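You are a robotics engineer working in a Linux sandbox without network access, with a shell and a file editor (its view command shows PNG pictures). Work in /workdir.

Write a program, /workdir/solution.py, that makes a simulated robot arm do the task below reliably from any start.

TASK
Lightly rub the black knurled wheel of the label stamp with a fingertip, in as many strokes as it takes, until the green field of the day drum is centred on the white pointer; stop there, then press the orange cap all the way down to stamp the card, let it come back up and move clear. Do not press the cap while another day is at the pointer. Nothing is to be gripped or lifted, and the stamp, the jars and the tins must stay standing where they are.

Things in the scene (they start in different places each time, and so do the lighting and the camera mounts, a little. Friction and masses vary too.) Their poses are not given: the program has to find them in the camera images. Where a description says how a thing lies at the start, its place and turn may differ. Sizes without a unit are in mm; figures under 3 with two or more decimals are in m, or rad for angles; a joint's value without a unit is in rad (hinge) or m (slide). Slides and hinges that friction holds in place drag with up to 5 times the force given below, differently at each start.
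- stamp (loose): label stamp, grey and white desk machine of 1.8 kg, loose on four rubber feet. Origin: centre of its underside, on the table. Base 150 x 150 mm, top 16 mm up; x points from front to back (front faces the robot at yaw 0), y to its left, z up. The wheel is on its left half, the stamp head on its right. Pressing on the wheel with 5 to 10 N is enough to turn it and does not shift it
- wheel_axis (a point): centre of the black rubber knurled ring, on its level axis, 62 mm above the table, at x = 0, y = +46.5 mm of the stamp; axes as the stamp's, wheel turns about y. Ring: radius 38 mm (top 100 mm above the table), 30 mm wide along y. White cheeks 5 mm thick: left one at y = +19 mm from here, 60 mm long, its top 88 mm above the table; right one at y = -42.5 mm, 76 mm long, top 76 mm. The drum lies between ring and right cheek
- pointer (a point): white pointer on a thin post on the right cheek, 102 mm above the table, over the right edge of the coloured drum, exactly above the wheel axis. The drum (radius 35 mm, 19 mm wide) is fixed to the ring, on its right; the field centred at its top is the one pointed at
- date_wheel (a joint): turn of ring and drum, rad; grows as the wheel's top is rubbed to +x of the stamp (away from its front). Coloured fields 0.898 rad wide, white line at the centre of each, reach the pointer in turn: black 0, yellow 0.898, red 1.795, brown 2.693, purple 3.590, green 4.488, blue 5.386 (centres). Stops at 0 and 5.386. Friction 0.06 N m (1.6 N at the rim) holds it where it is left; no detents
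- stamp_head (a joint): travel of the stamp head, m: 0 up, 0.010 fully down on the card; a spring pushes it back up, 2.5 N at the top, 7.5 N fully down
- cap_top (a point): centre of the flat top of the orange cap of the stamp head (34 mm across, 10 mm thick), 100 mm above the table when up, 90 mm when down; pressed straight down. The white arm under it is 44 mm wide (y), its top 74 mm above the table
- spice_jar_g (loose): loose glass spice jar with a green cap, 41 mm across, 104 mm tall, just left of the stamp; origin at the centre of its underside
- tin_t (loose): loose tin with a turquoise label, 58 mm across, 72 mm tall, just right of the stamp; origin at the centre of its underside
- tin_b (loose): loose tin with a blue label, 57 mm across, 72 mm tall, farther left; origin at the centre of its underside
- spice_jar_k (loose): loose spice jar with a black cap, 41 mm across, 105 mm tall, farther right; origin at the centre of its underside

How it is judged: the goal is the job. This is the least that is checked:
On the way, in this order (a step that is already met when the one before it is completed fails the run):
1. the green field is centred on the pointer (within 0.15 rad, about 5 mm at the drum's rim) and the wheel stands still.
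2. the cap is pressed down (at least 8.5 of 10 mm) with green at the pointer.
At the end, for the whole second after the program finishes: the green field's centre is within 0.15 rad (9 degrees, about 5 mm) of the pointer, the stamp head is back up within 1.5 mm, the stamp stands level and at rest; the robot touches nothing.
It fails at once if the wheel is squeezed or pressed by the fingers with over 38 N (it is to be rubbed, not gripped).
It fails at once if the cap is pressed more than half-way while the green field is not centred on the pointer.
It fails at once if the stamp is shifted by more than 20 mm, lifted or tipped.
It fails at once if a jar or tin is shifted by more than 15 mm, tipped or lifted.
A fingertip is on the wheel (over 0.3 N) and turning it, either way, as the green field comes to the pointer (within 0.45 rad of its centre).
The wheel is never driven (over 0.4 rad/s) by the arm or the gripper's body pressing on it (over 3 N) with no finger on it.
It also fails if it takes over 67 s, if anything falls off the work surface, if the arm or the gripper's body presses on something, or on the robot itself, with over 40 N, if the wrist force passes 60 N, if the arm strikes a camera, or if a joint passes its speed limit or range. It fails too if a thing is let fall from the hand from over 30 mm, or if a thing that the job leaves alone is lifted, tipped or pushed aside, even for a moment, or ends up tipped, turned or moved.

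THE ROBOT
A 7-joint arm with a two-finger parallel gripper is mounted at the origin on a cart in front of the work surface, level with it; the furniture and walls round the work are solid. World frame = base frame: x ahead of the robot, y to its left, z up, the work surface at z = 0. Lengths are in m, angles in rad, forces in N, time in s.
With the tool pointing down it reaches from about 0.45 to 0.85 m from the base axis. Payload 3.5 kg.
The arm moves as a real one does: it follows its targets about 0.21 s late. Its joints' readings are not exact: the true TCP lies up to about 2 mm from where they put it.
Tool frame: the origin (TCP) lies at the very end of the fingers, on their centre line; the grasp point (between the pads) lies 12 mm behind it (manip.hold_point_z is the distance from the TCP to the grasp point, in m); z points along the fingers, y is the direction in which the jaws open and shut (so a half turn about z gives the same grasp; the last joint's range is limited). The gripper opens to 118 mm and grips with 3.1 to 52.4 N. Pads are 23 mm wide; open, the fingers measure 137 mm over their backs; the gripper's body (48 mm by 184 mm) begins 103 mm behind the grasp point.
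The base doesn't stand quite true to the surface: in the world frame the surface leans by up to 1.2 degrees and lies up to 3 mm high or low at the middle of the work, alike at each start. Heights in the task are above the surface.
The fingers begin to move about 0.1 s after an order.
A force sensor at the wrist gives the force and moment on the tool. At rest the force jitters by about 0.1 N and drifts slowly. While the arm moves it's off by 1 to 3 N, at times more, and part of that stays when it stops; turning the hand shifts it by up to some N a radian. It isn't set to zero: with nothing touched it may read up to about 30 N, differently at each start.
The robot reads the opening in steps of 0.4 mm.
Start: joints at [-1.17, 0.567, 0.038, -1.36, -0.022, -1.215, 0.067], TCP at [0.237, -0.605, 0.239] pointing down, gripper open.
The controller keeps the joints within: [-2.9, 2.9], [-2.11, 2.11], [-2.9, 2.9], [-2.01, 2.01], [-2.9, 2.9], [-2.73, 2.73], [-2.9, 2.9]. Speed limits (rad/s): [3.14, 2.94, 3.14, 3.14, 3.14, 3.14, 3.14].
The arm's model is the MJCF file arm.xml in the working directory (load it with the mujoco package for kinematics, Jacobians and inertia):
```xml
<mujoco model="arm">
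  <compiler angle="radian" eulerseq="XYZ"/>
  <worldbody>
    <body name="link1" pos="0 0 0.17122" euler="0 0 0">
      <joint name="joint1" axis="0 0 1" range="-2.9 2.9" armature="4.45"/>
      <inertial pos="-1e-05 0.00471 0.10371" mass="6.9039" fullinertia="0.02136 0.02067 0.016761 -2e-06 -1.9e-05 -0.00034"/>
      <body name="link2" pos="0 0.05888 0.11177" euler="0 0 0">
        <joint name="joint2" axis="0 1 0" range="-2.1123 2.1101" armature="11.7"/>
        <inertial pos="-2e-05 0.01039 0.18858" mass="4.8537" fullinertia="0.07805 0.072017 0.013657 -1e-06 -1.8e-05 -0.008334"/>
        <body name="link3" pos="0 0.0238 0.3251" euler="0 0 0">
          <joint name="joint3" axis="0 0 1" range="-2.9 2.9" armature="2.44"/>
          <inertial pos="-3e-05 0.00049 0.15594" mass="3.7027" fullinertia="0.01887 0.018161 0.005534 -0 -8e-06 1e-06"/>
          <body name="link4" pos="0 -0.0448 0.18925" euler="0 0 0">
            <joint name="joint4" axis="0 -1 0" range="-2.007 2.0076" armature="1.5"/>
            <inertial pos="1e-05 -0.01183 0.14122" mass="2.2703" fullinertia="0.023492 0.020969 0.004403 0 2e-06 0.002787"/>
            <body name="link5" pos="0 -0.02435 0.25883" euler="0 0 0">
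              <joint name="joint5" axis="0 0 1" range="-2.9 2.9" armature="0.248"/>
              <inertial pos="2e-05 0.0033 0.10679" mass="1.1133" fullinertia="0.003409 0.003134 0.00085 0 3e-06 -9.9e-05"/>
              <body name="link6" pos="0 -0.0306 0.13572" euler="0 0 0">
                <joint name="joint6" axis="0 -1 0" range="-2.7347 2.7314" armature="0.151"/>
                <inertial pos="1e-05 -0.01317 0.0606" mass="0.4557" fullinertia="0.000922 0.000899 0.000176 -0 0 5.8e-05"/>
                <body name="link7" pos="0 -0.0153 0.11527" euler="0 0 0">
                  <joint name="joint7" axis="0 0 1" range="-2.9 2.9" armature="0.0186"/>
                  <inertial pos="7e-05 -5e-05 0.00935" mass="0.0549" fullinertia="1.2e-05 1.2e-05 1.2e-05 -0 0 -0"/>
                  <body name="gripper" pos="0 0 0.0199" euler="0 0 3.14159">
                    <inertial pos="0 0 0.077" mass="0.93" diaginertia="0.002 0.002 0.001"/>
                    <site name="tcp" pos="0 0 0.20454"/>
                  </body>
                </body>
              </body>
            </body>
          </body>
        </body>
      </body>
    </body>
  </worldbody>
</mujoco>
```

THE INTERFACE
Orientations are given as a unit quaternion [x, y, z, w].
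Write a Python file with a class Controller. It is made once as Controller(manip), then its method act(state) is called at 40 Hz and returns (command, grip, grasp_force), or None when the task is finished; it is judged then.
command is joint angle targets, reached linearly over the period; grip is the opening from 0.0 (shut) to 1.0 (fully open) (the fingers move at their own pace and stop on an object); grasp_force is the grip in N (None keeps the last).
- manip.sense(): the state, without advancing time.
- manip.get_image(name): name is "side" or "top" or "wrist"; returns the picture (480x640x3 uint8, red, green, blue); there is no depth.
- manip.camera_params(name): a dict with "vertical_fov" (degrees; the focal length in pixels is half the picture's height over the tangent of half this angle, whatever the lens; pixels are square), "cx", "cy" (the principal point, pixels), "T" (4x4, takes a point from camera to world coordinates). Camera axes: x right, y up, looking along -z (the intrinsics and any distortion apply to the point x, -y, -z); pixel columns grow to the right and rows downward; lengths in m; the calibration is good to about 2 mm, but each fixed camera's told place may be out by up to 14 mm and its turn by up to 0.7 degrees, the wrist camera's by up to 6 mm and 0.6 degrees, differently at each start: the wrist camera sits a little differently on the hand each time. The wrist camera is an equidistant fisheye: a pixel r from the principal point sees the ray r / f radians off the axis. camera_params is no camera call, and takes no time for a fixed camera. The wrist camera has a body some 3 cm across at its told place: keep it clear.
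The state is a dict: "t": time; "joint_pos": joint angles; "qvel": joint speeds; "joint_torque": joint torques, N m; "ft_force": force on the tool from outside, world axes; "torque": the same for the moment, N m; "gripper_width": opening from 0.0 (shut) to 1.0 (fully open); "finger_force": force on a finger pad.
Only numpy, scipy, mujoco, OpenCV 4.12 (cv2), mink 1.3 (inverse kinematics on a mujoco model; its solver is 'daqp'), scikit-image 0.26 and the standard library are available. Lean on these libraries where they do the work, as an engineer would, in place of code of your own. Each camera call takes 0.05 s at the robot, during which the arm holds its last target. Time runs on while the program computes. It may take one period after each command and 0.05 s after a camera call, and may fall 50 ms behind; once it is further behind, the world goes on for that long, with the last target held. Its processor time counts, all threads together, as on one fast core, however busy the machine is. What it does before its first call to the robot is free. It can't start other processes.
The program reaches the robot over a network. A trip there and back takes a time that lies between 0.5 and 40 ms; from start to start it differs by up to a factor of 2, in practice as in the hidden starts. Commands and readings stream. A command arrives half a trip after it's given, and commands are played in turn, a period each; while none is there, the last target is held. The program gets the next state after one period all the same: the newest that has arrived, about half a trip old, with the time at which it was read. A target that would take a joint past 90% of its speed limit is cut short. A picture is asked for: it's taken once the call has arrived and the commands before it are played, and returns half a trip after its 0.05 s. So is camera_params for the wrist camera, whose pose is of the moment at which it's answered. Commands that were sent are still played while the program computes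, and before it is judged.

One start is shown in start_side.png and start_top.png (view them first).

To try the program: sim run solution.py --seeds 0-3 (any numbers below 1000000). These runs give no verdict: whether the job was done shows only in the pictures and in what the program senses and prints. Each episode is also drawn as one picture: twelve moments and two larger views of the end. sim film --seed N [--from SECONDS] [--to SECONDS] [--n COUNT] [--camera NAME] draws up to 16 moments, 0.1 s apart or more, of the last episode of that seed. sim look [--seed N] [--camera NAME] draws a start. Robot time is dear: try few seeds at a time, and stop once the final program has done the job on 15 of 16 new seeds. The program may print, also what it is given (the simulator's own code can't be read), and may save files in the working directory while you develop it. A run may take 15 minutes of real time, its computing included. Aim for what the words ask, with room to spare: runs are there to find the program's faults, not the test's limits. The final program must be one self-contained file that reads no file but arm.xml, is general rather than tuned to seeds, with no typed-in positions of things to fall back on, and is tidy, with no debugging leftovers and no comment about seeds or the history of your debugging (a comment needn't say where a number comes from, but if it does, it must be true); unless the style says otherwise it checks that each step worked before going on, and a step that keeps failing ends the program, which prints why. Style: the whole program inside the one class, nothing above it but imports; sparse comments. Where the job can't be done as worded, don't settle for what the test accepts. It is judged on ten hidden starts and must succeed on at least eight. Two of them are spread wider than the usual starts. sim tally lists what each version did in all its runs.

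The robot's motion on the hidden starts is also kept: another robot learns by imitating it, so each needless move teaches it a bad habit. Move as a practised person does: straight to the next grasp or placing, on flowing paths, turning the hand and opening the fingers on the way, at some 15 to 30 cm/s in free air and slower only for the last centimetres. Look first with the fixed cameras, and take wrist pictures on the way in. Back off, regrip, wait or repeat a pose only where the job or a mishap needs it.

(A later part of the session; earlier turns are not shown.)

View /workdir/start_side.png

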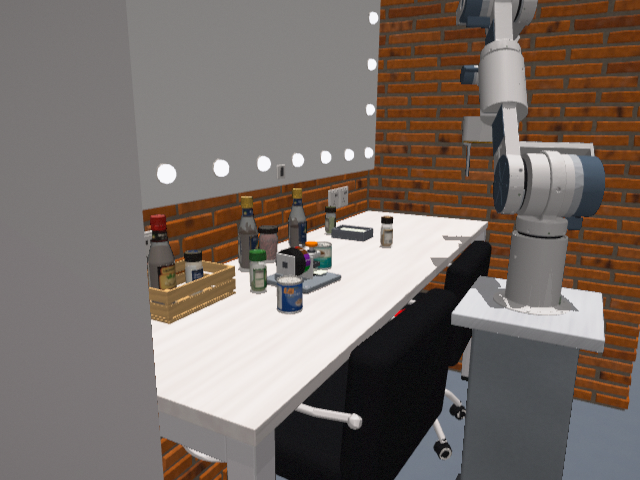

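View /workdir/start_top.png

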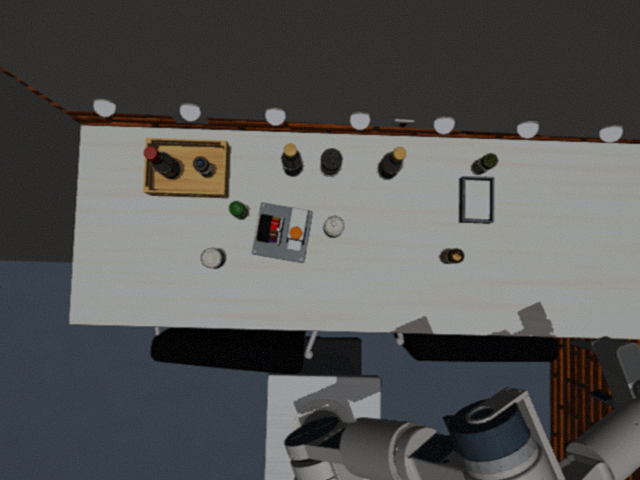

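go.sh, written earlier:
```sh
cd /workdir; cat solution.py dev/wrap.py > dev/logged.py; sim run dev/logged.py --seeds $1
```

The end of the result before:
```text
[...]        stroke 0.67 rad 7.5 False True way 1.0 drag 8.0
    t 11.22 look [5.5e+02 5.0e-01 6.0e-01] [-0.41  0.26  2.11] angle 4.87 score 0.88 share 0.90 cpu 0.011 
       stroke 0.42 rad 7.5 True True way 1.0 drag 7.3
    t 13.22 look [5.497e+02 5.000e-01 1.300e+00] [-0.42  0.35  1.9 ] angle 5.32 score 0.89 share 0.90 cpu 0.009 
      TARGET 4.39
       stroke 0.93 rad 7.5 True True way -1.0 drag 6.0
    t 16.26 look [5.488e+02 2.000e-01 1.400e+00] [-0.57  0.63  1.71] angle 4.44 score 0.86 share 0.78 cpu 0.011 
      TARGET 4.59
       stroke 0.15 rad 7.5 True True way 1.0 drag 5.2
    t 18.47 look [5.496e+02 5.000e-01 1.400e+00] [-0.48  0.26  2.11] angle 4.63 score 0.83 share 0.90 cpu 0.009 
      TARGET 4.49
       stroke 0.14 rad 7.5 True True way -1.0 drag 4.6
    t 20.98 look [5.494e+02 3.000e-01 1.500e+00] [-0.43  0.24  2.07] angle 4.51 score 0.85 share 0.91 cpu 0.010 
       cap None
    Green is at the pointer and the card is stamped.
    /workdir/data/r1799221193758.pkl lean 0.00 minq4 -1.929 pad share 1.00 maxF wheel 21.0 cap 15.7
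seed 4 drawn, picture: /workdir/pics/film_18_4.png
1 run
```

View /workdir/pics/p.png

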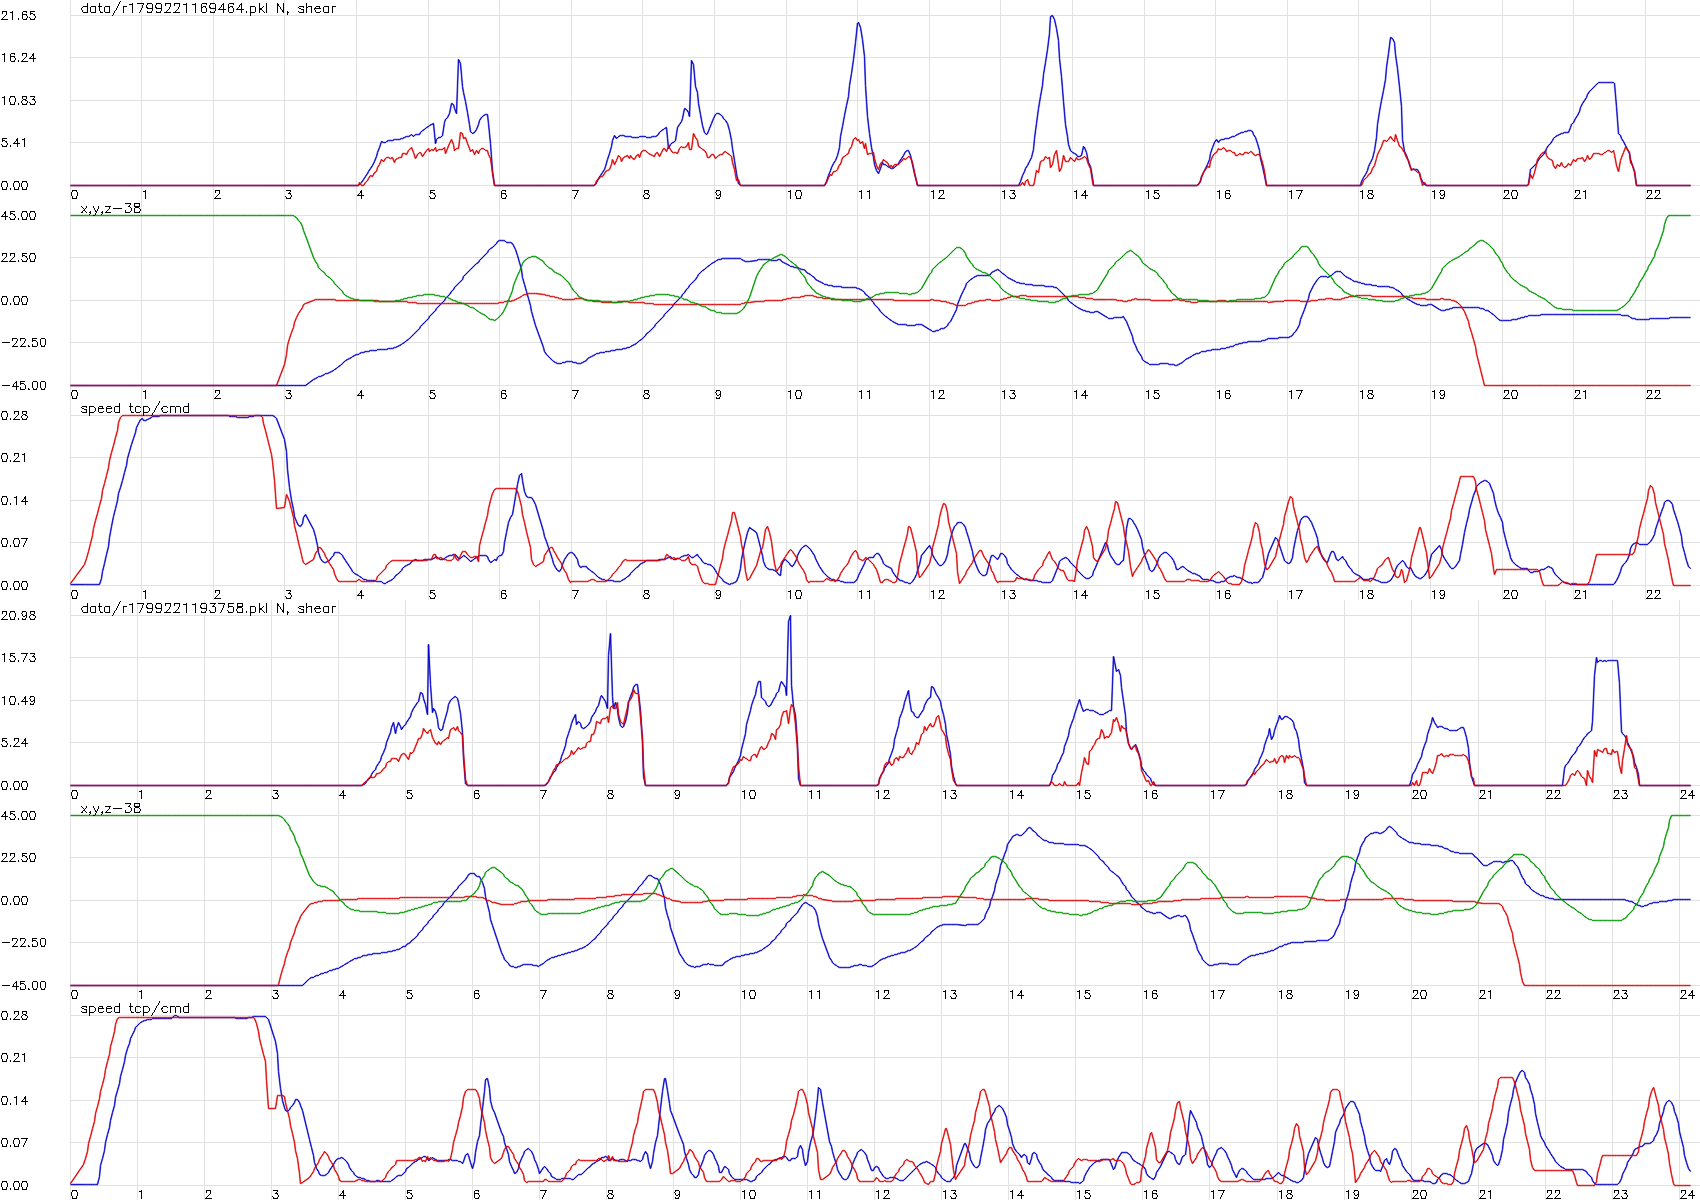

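```bash
cd /workdir; python - <<'E'
import sys;sys.path.insert(0,'dev');from ed import Ed
e=Ed()
e.rep("return middle + self.FLAT + 0.003, 0.031","return middle + self.FLAT + 0.008, 0.033")
e.between("        rows = [self.edge(np.linspace(start, end, 15), 0)","        facing, half",'''        back = 16 if x < 75 else 4
        base = np.vstack([self.edge(np.linspace(start, end, 15), 0) for start, end in (
            ((74.8, -70, back), (74.8, 70, back)),
            ((70, 74.8, 16), (-70, 74.8, 16)),
            ((-74.8, 70, 16), (-74.8, -70, 16)))])
        sx, sy, sz = 1000 * np.linspace(base[:, :3], eye, 60).T
        behind_wheel = (np.hypot(sx, sz - 62) < 40) & (np.abs(sy - 35) < 35)
        behind_arm = (np.abs(sx - 27) < 44) & (np.abs(sy + 40) < 23) & (sz < 76)
        rows = [base[~(behind_wheel | behind_arm).any(1)]]
''')
e.save()
E
cat > dev/re.py <<'E'
import sys;sys.path[:0]=['dev','.'];from common import *
from solution import Controller
class C(Controller):
    def __init__(s):pass
    def fit_edges(s,*a):
        r=super().fit_edges(*a);s.sh=r[1];s.E=a[1];s.v=a[2](r[0]);return r
c=C();o=[];rng=np.random.default_rng(0);bad=n=wrong=0
for f in sys.argv[1:]:
    out=[]
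    for i,p in enumerate(pickle.load(open(f,'rb'))['pics']):
        if p['guess'] is None or p['rw'] is None: continue
        A=([0.01,0.01,0.01,0.005,0.005,0.05],(10,5,3)) if i else ([0.01,0.01,1e-4,1e-3,1e-3,0.1],(4,2))
        a=c.measure(p['im'],p['pose'],p['lens'],p['guess'],*A,p['unb']);S=c.stamp
        out.append('%.2f/%.2f %+.2f'%(c.sh,p['share'],(a or -9)-p['rw'][0]))
        if i in(1,2) and len(o)<8:
            u=c.project(np.array([[0,0,.06]]),c.v,p['lens'])[0].astype(int)
            o.append(draw(p['im'],[(c.project(c.E[:,:3],c.v,p['lens']),(255,0,255))],(np.clip(u[0]-120,0,400),np.clip(u[1]-120,0,240),240,240),2))
        if i:
          for k in range(4):
            g=S@se3(rng.normal(size=6)*[.003,.003,.003,.003,.003,.03]);b=c.measure(p['im'],p['pose'],p['lens'],g,*A,p['unb']);n+=1
            if b is None: bad+=1
            elif abs(b-a)>.04 or np.linalg.norm((c.stamp-S)[:3]@[0,.0465,.1,1])>.0015: wrong+=1;print('WRONG',round(b-a,2),round(c.sh,2),(c.stamp-S)[:3]@[0,.0465,.1,1]*1e3)
    print(' | '.join(out))
print(n,'rejected',bad,'wrong',wrong)
cv2.imwrite('pics/w.png',np.vstack([np.hstack(o[i:i+4]) for i in range(0,len(o)-3,4)])[...,::-1])
E
mv dev/re.py dev/redo.py; python dev/redo.py $(ls -r data/r*|head -5)
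```

View /workdir/pics/w.png

```text
0.98/0.98 +0.00 | 0.98/0.93 +0.00 | 0.88/0.89 +0.00 | 0.90/0.91 +0.00 | 0.89/0.90 +0.00 | 0.89/0.90 +0.00 | 0.90/0.90 +0.00 | 0.77/0.78 -0.01 | 0.89/0.90 +0.00 | 0.90/0.91 -0.01
0.95/0.95 +0.00 | 0.78/0.75 +0.00 | 0.79/0.73 -0.01 | 0.85/0.83 +0.00 | 0.81/0.85 +0.00 | 0.85/0.80 +0.00 | 0.82/0.77 +0.00 | 0.85/0.83 -0.01 | 0.83/0.76 +0.01
1.00/0.94 +0.00 | 0.91/0.89 +0.00 | 0.93/0.90 +0.00 | 0.84/0.84 +0.00 | 0.85/0.86 +0.00 | 0.85/0.85 +0.00
0.98/0.98 +0.00 | 0.92/0.89 +0.00 | 0.92/0.89 +0.00 | 0.90/0.90 +0.00 | 0.90/0.91 +0.00 | 0.88/0.89 +0.00 | 0.89/0.90 +0.00
0.95/0.95 +0.00 | 0.81/0.76 +0.00 | 0.92/0.92 +0.00 | 0.91/0.85 +0.00 | 0.89/0.87 -0.01
128 rejected 9 wrong 0
```

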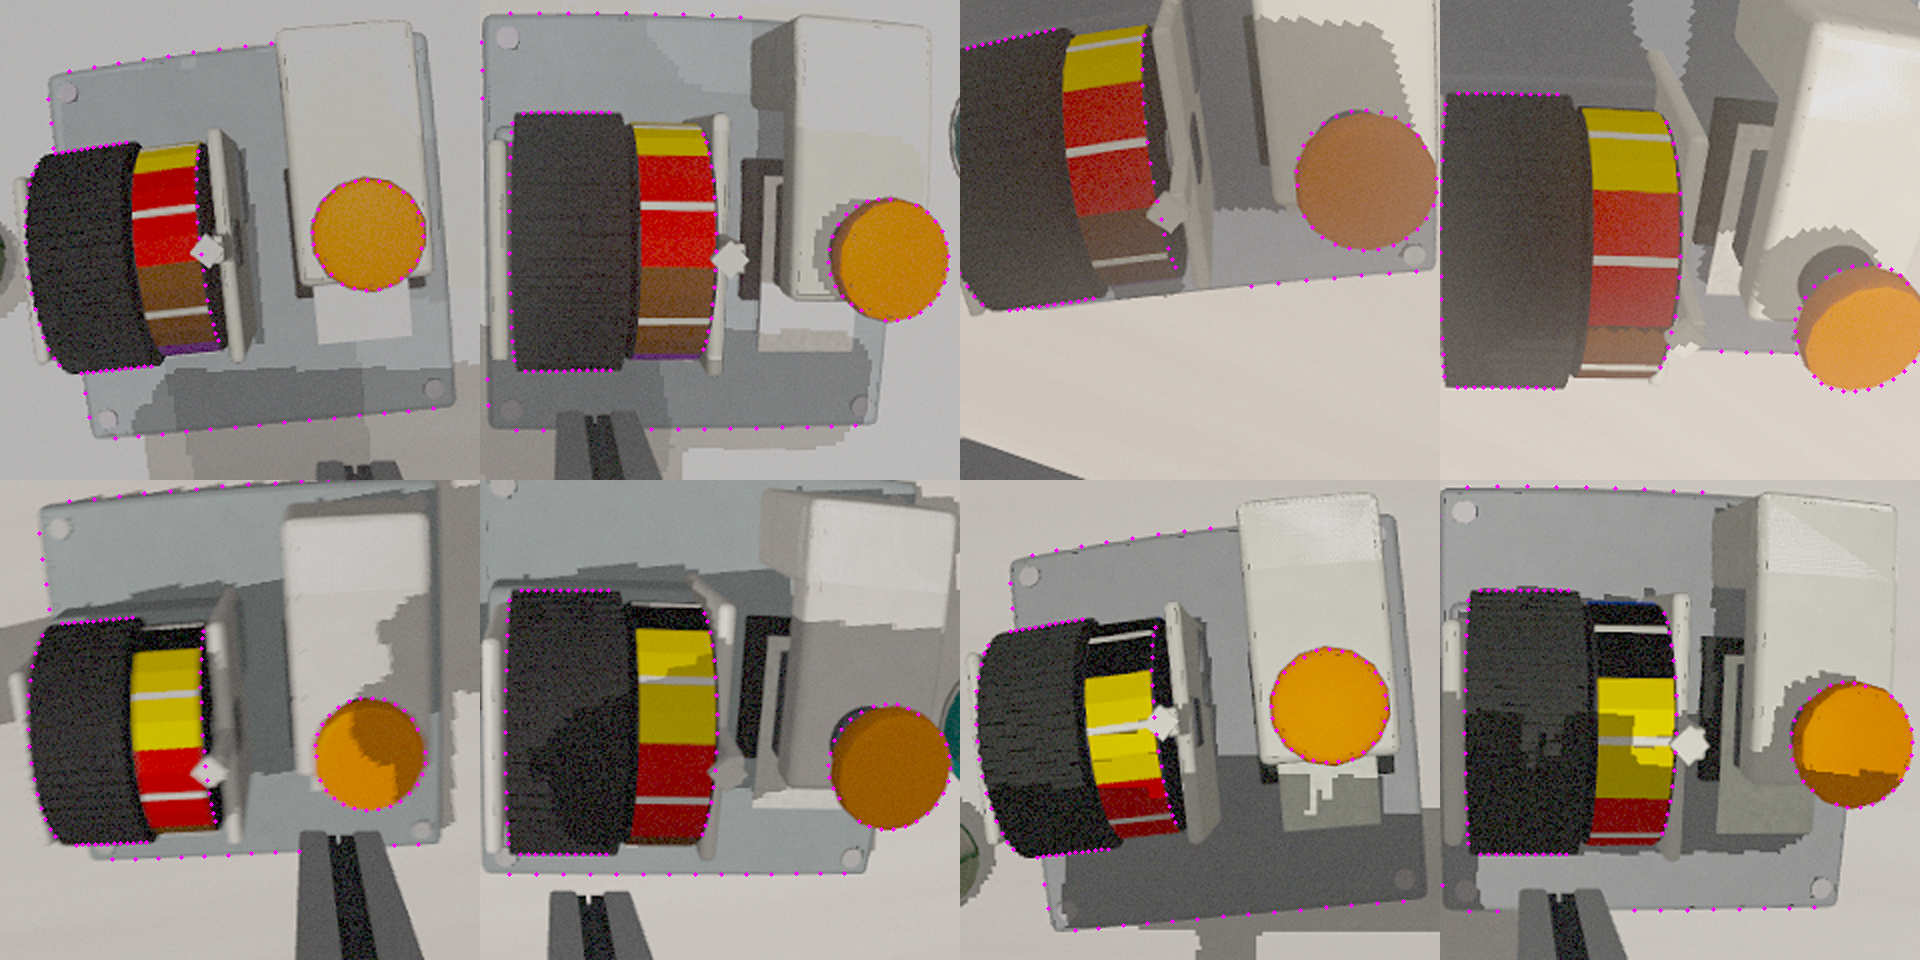

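```bash
cd /workdir; cat > dev/sum.py <<'E'
import sys;sys.path[:0]=['dev','.'];from common import *
from solution import Controller as C
c=C.__new__(C)
for f in sys.argv[1:]:
    d=pickle.load(open(f,'rb'));L=d['log'];P=d['pics'];g=lambda k:np.array([l[k] for l in L]);F=2*g('finger_force');ph=g('phase');t=g('t')
    on=F>.3;n=(np.diff(on.astype(int))==1).sum();w=on&(ph!='cap')
    hs=[]
    for p in P[:2]:
        if p['view'] is None: continue
        u=c.project(np.array([[x,-.04+y,.1] for x in(-.008,0,.008) for y in(-.008,0,.008)]),p['view'],p['lens']).astype(int);h=cv2.cvtColor(p['im'],cv2.COLOR_RGB2HSV)[u[:,1],u[:,0]];hs.append('H%d-%d S%d V%d'%(h[:,0].min(),h[:,0].max(),h[:,1].min(),h[:,2].min()))
    S=[p['stamp'] for p in P if p['stamp'] is not None];c.stamp=S[-1];z=c.local(g('tcp'))[:,2][on&(ph=='cap')]
    print('xy',np.round(S[-1][:2,3],3),'yaw %3.0f lean %.2f a0 %.2f err %+.2f touches %d T %.1f F mean %.1f max %.0f | share %.2f score %.2f shift %.1f travel %.1f q4 %.3f'%(np.degrees(np.arctan2(S[-1][1,0],S[-1][0,0])),L[-1]['lean'],P[1]['rw'][0] if P[1]['rw'] else -1,P[-1]['rw'][0]-4.488,n,t[-1],F[w].mean(),F[w].max(),min(p['share'] for p in P),min(p['rw'][1] for p in P if p['rw']),np.linalg.norm((S[-1]-S[2])[:2,3])*1e3,np.ptp(z)*1e3,g('qc')[:,3].min()),hs)
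E
sh dev/go.sh 10-17 > out.txt; grep -i "seed.*ran\|REJECT\|failed\|Stopped\|False way\|cap [a-z]\|peaks" out.txt; python dev/sum.py $(grep -o "data/r[0-9]*.pkl" out.txt)
```

```text
seed 10: ran (18.02 s)
  peaks (forces smoothed over 0.04 s; joint_speed as a share of its limit): {'wrist_N': 19.45, 'joint_speed': 0.18}
       cap None
seed 11: ran (12.77 s)
  peaks (forces smoothed over 0.04 s; joint_speed as a share of its limit): {'wrist_N': 17.07, 'joint_speed': 0.18}
       cap None
seed 12: ran (14.77 s)
  peaks (forces smoothed over 0.04 s; joint_speed as a share of its limit): {'wrist_N': 17.56, 'joint_speed': 0.19}
       cap None
seed 13: ran (18.47 s)
  peaks (forces smoothed over 0.04 s; joint_speed as a share of its limit): {'wrist_N': 16.59, 'joint_speed': 0.17}
       cap None
seed 14: ran (16.24 s)
  peaks (forces smoothed over 0.04 s; joint_speed as a share of its limit): {'wrist_N': 19.36, 'joint_speed': 0.17}
       cap None
seed 15: ran (22.06 s)
  peaks (forces smoothed over 0.04 s; joint_speed as a share of its limit): {'wrist_N': 18.13, 'joint_speed': 0.17}
    t 11.82 look [601.3 130.9  -0.8] [ -0.77  -0.12 -20.67] angle 4.37 score 0.82 share 0.62 cpu 0.007 REJECT
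       cap None
seed 16: ran (13.54 s)
  peaks (forces smoothed over 0.04 s; joint_speed as a share of its limit): {'wrist_N': 20.81, 'joint_speed': 0.2}
       cap None
seed 17: ran (18.56 s)
  peaks (forces smoothed over 0.04 s; joint_speed as a share of its limit): {'wrist_N': 20.75, 'joint_speed': 0.18}
       cap None
xy [ 0.516 -0.111] yaw -17 lean 0.00 a0 1.32 err +0.02 touches 5 T 16.7 F mean 8.1 max 20 | share 0.89 score 0.79 shift 0.6 travel 9.9 q4 -1.953 ['H11-12 S206 V192', 'H11-16 S231 V101']
xy [ 0.521 -0.065] yaw -14 lean 0.00 a0 2.67 err +0.04 touches 3 T 11.4 F mean 8.2 max 18 | share 0.75 score 0.73 shift 0.3 travel 10.2 q4 -1.956 ['H10-12 S221 V167', 'H14-15 S255 V158']
xy [0.402 0.194] yaw   8 lean 0.24 a0 2.11 err +0.01 touches 3 T 13.4 F mean 7.9 max 19 | share 0.87 score 0.80 shift 1.0 travel 10.7 q4 -1.944 ['H14-16 S209 V168', 'H15-16 S255 V165']
xy [0.576 0.183] yaw -18 lean 0.00 a0 1.36 err +0.02 touches 5 T 17.1 F mean 7.4 max 17 | share 0.90 score 0.84 shift 1.1 travel 9.9 q4 -1.803 ['H11-12 S199 V189', 'H12-15 S207 V118']
xy [ 0.595 -0.142] yaw -10 lean 0.00 a0 1.73 err -0.02 touches 4 T 14.9 F mean 8.6 max 19 | share 0.83 score 0.83 shift 0.2 travel 9.9 q4 -1.814 ['H11-13 S228 V177', 'H11-16 S160 V90']
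xy [0.602 0.131] yaw -21 lean 0.00 a0 1.50 err +0.06 touches 6 T 20.7 F mean 8.1 max 16 | share 0.62 score 0.77 shift 0.7 travel 10.2 q4 -1.804 ['H16-19 S174 V174', 'H16-18 S204 V144']
xy [ 0.442 -0.042] yaw   2 lean 0.30 a0 2.62 err -0.02 touches 3 T 12.2 F mean 8.1 max 21 | share 0.87 score 0.79 shift 0.5 travel 10.3 q4 -1.939 ['H15-16 S219 V173', 'H10-16 S171 V109']
xy [0.516 0.018] yaw  -4 lean 0.04 a0 1.21 err +0.06 touches 5 T 17.2 F mean 8.8 max 21 | share 0.87 score 0.74 shift 0.6 travel 10.2 q4 -1.945 ['H11-12 S176 V146', 'H14-16 S255 V167']
```

```bash
cd /workdir; sed -n '/seed 15: ran/,/seed 16: ran/p' out.txt; f=$(sed -n '/seed 15: ran/,/seed 16: ran/p' out.txt | grep -o "data/r[0-9]*.pkl"); python dev/pl.py $f; python - $f <<'E'
import sys;sys.path[:0]=['dev','.'];from common import *
from solution import Controller as C
c=C.__new__(C);o=[]
for p in pickle.load(open(sys.argv[1],'rb'))['pics'][3:7]:
    v=p['view'];E=c.stamp_edges(np.linalg.inv(v)[:3,3]);u=c.project(np.array([[0,0,.06]]),v,p['lens'])[0].astype(int)
    o.append(draw(p['im'],[(c.project(E[:,:3],v,p['lens']),(255,0,255))],(u[0]-120,np.clip(u[1]-120,0,240),240,240),3))
cv2.imwrite('pics/w.png',np.vstack([np.hstack(o[:2]),np.hstack(o[2:])])[...,::-1])
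E
```

View /workdir/pics/w.png

View /workdir/pics/p.png

```text
seed 15: ran (22.06 s)
  peaks (forces smoothed over 0.04 s; joint_speed as a share of its limit): {'wrist_N': 18.13, 'joint_speed': 0.17}
  printed:
    t 0.00 look [601. 138.   0.] [  0.     0.   -20.83] angle 1.51 score 0.85 share 0.97 cpu 0.007 
    t 3.53 look [602.4 132.6  -2.4] [  0.05   0.08 -21.01] angle 1.50 score 0.87 share 0.79 cpu 0.008 
    t 4.02 look [602.7 131.3  -1. ] [ -0.83   0.17 -21.16] angle 1.50 score 0.89 share 0.81 cpu 0.009 
       stroke 1.06 rad 7.5 False True way 1.0 drag 6.9
    t 6.55 look [601.3 130.9  -0.7] [-8.200e-01  1.000e-02 -2.052e+01] angle 2.50 score 0.80 share 0.68 cpu 0.009 
       stroke 1.06 rad 7.5 False True way 1.0 drag 7.9
    t 9.28 look [601.3 130.9  -0.8] [ -0.77  -0.12 -20.67] angle 3.55 score 0.77 share 0.67 cpu 0.007 
       stroke 0.94 rad 7.5 True True way 1.0 drag 8.2
    t 11.82 look [601.3 130.9  -0.8] [ -0.77  -0.12 -20.67] angle 4.37 score 0.82 share 0.62 cpu 0.007 REJECT
    t 12.00 look [604.7 131.9   2.3] [  0.13   0.46 -23.14] angle 4.38 score 0.83 share 0.71 cpu 0.011 
       stroke 0.11 rad 7.5 True True way 1.0 drag 7.6
    t 14.38 look [602.7 131.    1.4] [ -0.42   0.23 -21.18] angle 4.59 score 0.86 share 0.86 cpu 0.008 
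       stroke 0.10 rad 7.5 True True way -1.0 drag 6.2
    t 16.94 look [602.  131.1   0.8] [ -0.26   0.24 -21.2 ] angle 4.55 score 0.82 share 0.84 cpu 0.007 
       cap None
    Green is at the pointer and the card is stamped.
    /workdir/data/r1799221275793.pkl lean 0.00 minq4 -1.804 pad share 1.00 maxF wheel 16.5 cap 18.0
seed 16: ran (13.54 s)
```

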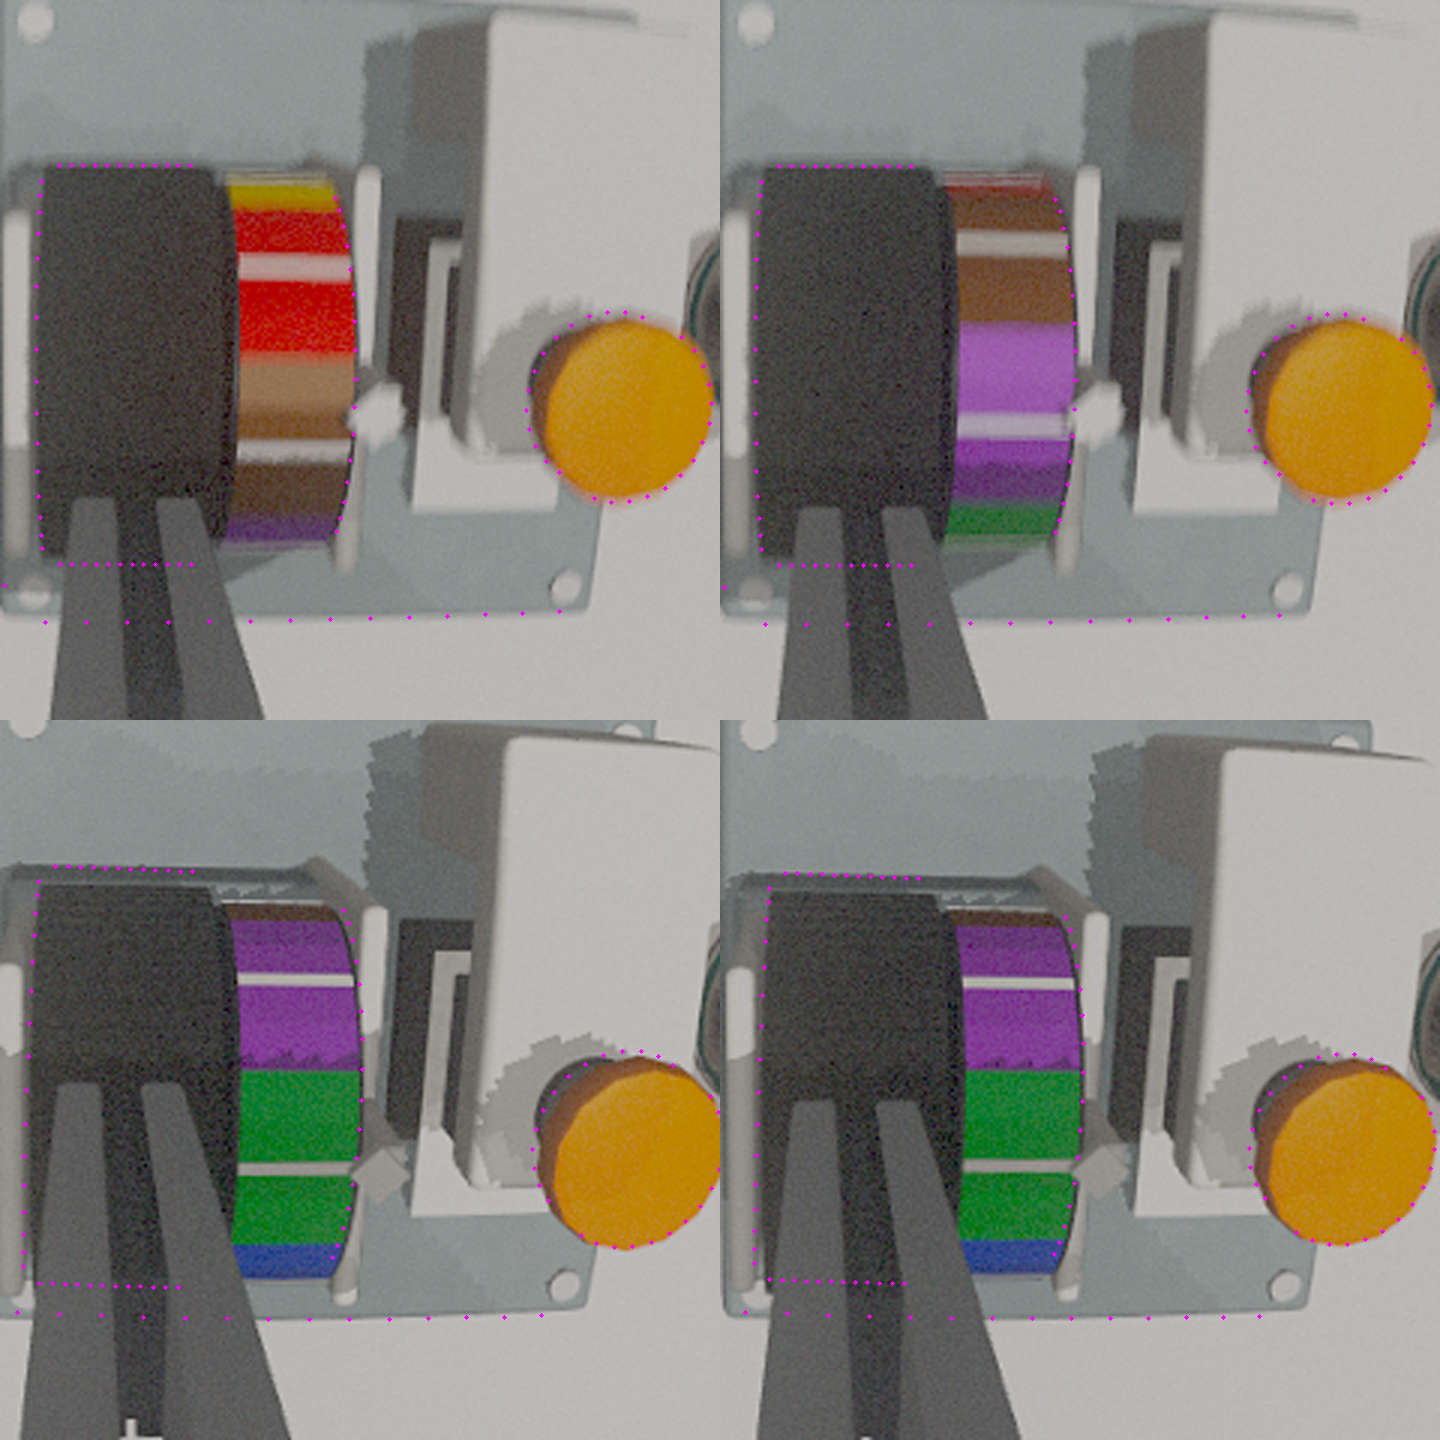

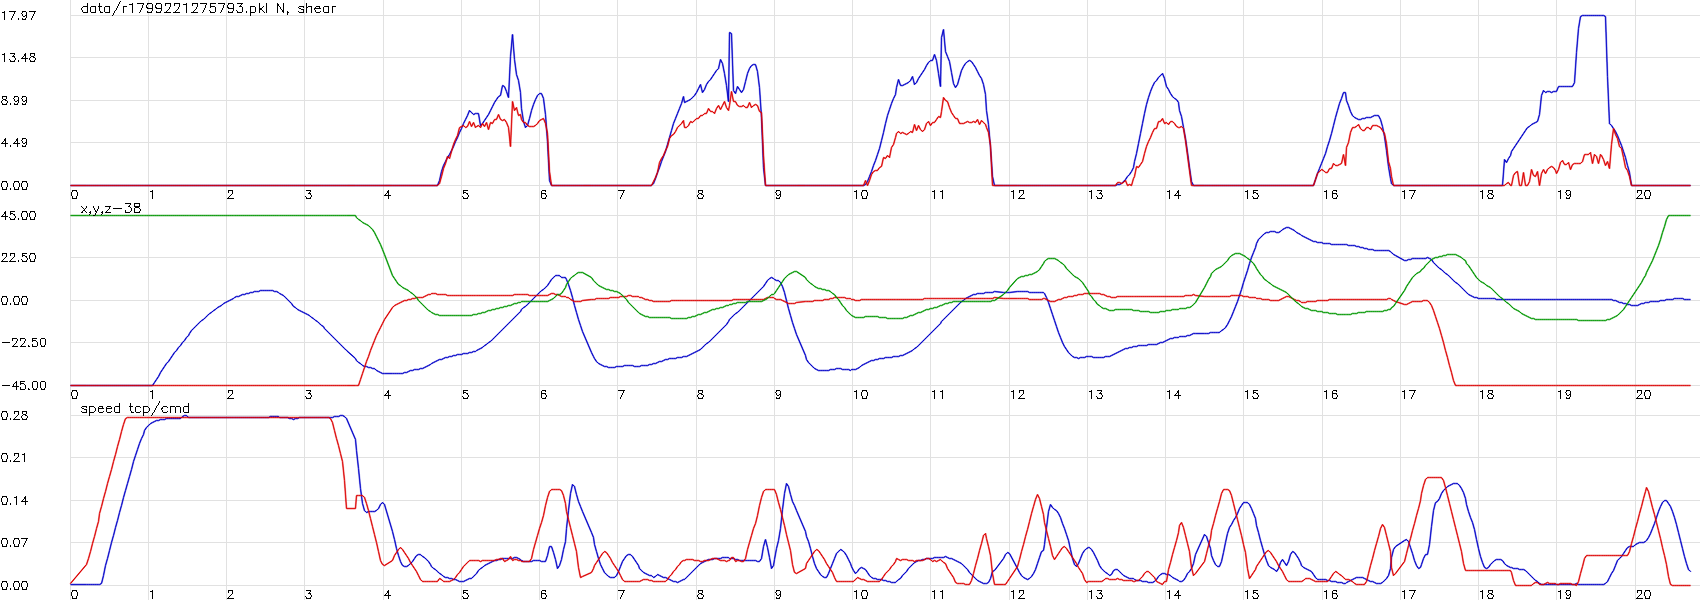

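```bash
cd /workdir; cp solution.py dev/v_old.py; python - <<'E'
import sys;sys.path.insert(0,'dev');from ed import Ed
e=Ed()
e.between("    @staticmethod\n    def edge(","    def pad_edges",'''    @staticmethod
    def edge(points, brightness=0, colour=0):
        """Rows of point, tangent and the signs of the steps expected across it (both 0: any step)."""
        points = np.array(points, float) / 1000
        steps = np.diff(points, axis=0)
        return np.c_[points[:-1] + steps / 2, steps, np.tile([brightness, colour], (len(steps), 1))]

''')
e.between("        back = 16 if x < 75 else 4","    def edge_pixels",'''        back = 16 if x < 75 else 4
        base = np.vstack([self.edge(np.linspace(start, end, 21)) for start, end in (
            ((74.8, -70, back), (74.8, 70, back)), ((70, 74.8, 16), (-70, 74.8, 16)),
            ((-74.8, 70, 16), (-74.8, -70, 16)), ((-70, -74.8, 16), (70, -74.8, 16)))])
        sx, sy, sz = 1000 * np.linspace(base[:, :3], eye, 60).T
        behind_wheel = (np.hypot(sx, sz - 62) < 40) & (np.abs(sy - 35) < 35)
        behind_arm = (np.abs(sx - 27) < 44) & (np.abs(sy + 40) < 23) & (sz < 76)
        behind_cap = (np.hypot(sx, sy + 40) < 18) & (sz < 102)
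        rows = [base[~(behind_wheel | behind_arm | behind_cap).any(1)]]

        def rim(radius, across, turn):
            return np.stack(np.broadcast_arrays(radius * np.sin(turn), across, 62 + radius * np.cos(turn)), 1)

        facing = np.arctan2(x, z - 62)
        for radius, across, step in ((38, np.linspace(33, 60, 9), (-1, 0)), (35, np.linspace(11, 25, 9), (0, -1))):
            half = np.arccos(radius / np.hypot(x, z - 62))
            rows += [self.edge(rim(radius, across, facing + half), *step),
                     self.edge(rim(radius, across[::-1], facing - half), *step)]
        arc = facing + np.linspace(-1.1, 1.1, 17)
        rows += [self.edge(rim(38, 61.5, arc[::-1]), -1), self.edge(rim(35, 8.8, arc))]
        turn = np.linspace(0, 2 * np.pi, 29)
        cap = self.edge(1000 * self.CAP + 16.1 * np.c_[np.cos(turn), np.sin(turn), 0 * turn], 0, 1)
        cap[(cap[:, :2] - self.CAP[:2]) @ (eye - self.CAP)[:2] > 0, 2] -= 0.010
        return np.vstack(rows + [cap])

''')
e.rep("        x, y, z = 1000 * eye","        x, _, z = 1000 * eye")
e.rep('''            step = profile[:, 2:] - profile[:, :-2]
            strength = np.where(sign, sign * step.sum(2) / np.sqrt(3), np.linalg.norm(step, axis=2))
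''','''            profile = np.stack([profile.sum(2) / np.sqrt(3), np.ptp(profile, axis=2)], 2)
            step = profile[:, 2:] - profile[:, :-2]
            strength = np.where(signs.any(2), (signs * step).sum(2), np.linalg.norm(step, axis=2))
''')
e.rep("rows, sign = np.arange(len(edges)), edges[:, 6:]","rows, signs = np.arange(len(edges)), edges[:, None, 6:]")
e.rep('loss="soft_l1"','loss="cauchy"')
e.save()
E
cat > dev/ev.py <<'E'
import sys,importlib,time;sys.path[:0]=['dev','.'];from common import *
Controller=importlib.import_module(sys.argv[1]).Controller;RE=eval(sys.argv[2])
class C(Controller):
    def __init__(s):pass
    def fit_edges(s,*a):
        r=super().fit_edges(*a);s.sh=r[1];return r
c=C();rng=np.random.default_rng(0);R=[];T=[]
for f in sorted(glob.glob('data/r*'))[4:]:
    P=pickle.load(open(f,'rb'))['pics'];Ss=np.array([p['stamp'] for p in P[2:]]);S0=np.median(Ss,0);S0[:3,:3]=Rot.from_matrix(S0[:3,:3]).as_matrix()
    c.measure(P[0]['im'],P[0]['pose'],P[0]['lens'],P[0]['guess'],[0.01,0.01,1e-4,1e-3,1e-3,0.1],(4,2),P[0]['unb']);T.append((c.sh,np.degrees(Rot.from_matrix(S0[:3,:3].T@c.stamp[:3,:3]).as_rotvec()[2])))
    for i,p in enumerate(P):
        if not i: continue
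        A=[0.01,0.01,0.01,0.005,0.005,0.05]
        a=c.measure(p['im'],p['pose'],p['lens'],S0,A,(5,3,3),p['unb']);S=c.stamp;s0=c.sh
        if a is None: print('ref rejected',f,i,s0);continue
        for k in range(8):
            g=S@se3(rng.normal(size=6)*[.002,.002,.002,.004,.004,.02]);b=c.measure(p['im'],p['pose'],p['lens'],g,A,RE,p['unb'])
            R.append((s0,c.sh,np.nan if b is None else b-a,np.linalg.norm((c.stamp-S)[:3]@[0,.0465,.1,1])*1e3,np.degrees(Rot.from_matrix(S0[:3,:3].T@S[:3,:3]).as_rotvec()[2])))
R=np.array(R);ok=~np.isnan(R[:,2]);print(len(R),'rej',(~ok).sum(),'ref share pct',np.percentile(R[:,0],[0,5,50]),'yaw dev',np.percentile(abs(R[:,4]),[50,95,100]))
print('angle err pct',np.percentile(abs(R[ok,2]),[50,95,99,100]),'pos',np.percentile(R[ok,3],[50,95,99,100]));w=ok&((abs(R[:,2])>.035)|(R[:,3]>1.5));print(np.round(R[w][:12],2),w.sum())
print('top share min',np.min(T,0),np.max(T,0))
E
python dev/ev.py v_old "(10,5,3)"; python dev/ev.py solution "(10,5,3)"; python dev/ev.py solution "(10,6,4,3)"
```

```text
712 rej 2 ref share pct [0.6562 0.7727 0.902 ] yaw dev [0.056  0.4005 0.7504]
angle err pct [0.     0.01   0.0991 0.11  ] pos [0.0796 0.3864 4.0847 4.3564]
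[[ 0.87  0.63 -0.11  3.59  0.  ]
 [ 0.87  0.69 -0.1   4.08  0.  ]
 [ 0.87  0.69 -0.1   4.09  0.  ]
 [ 0.87  0.68 -0.1   4.12  0.  ]
 [ 0.87  0.68 -0.1   4.1   0.  ]
 [ 0.87  0.64 -0.1   3.64  0.  ]
 [ 0.86  0.69 -0.1   4.26  0.06]
 [ 0.86  0.69 -0.09  4.24  0.06]
 [ 0.86  0.68 -0.1   4.1   0.06]
 [ 0.86  0.68 -0.09  3.95  0.06]
 [ 0.86  0.72 -0.09  4.36  0.06]
 [ 0.86  0.67 -0.09  4.22  0.06]] 12
top share min [ 0.9174 -1.1238] [1.     0.3355]
ref rejected data/r1799221169464.pkl 1 0.5984848484848485
ref rejected data/r1799221169464.pkl 2 0.6190476190476191
ref rejected data/r1799221253996.pkl 1 0.5266666666666666
ref rejected data/r1799221275793.pkl 1 0.5972222222222222
ref rejected data/r1799221275793.pkl 4 0.6115702479338843
672 rej 1 ref share pct [0.6667 0.7244 0.8022] yaw dev [0.0659 0.1794 0.2091]
angle err pct [0.   0.01 0.02 0.02] pos [0.0924 0.4967 0.8131 1.2612]
[] 0
top share min [ 0.7576 -1.0406] [0.907  0.2646]
ref rejected data/r1799221169464.pkl 1 0.5984848484848485
ref rejected data/r1799221169464.pkl 2 0.6190476190476191
ref rejected data/r1799221253996.pkl 1 0.5266666666666666
ref rejected data/r1799221275793.pkl 1 0.5972222222222222
ref rejected data/r1799221275793.pkl 4 0.6115702479338843
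672 rej 0 ref share pct [0.6667 0.7244 0.8022] yaw dev [0.0659 0.1794 0.2091]
angle err pct [0.   0.01 0.01 0.02] pos [0.0701 0.2268 0.4494 0.6857]
[] 0
top share min [ 0.7576 -1.0406] [0.907  0.2646]
```

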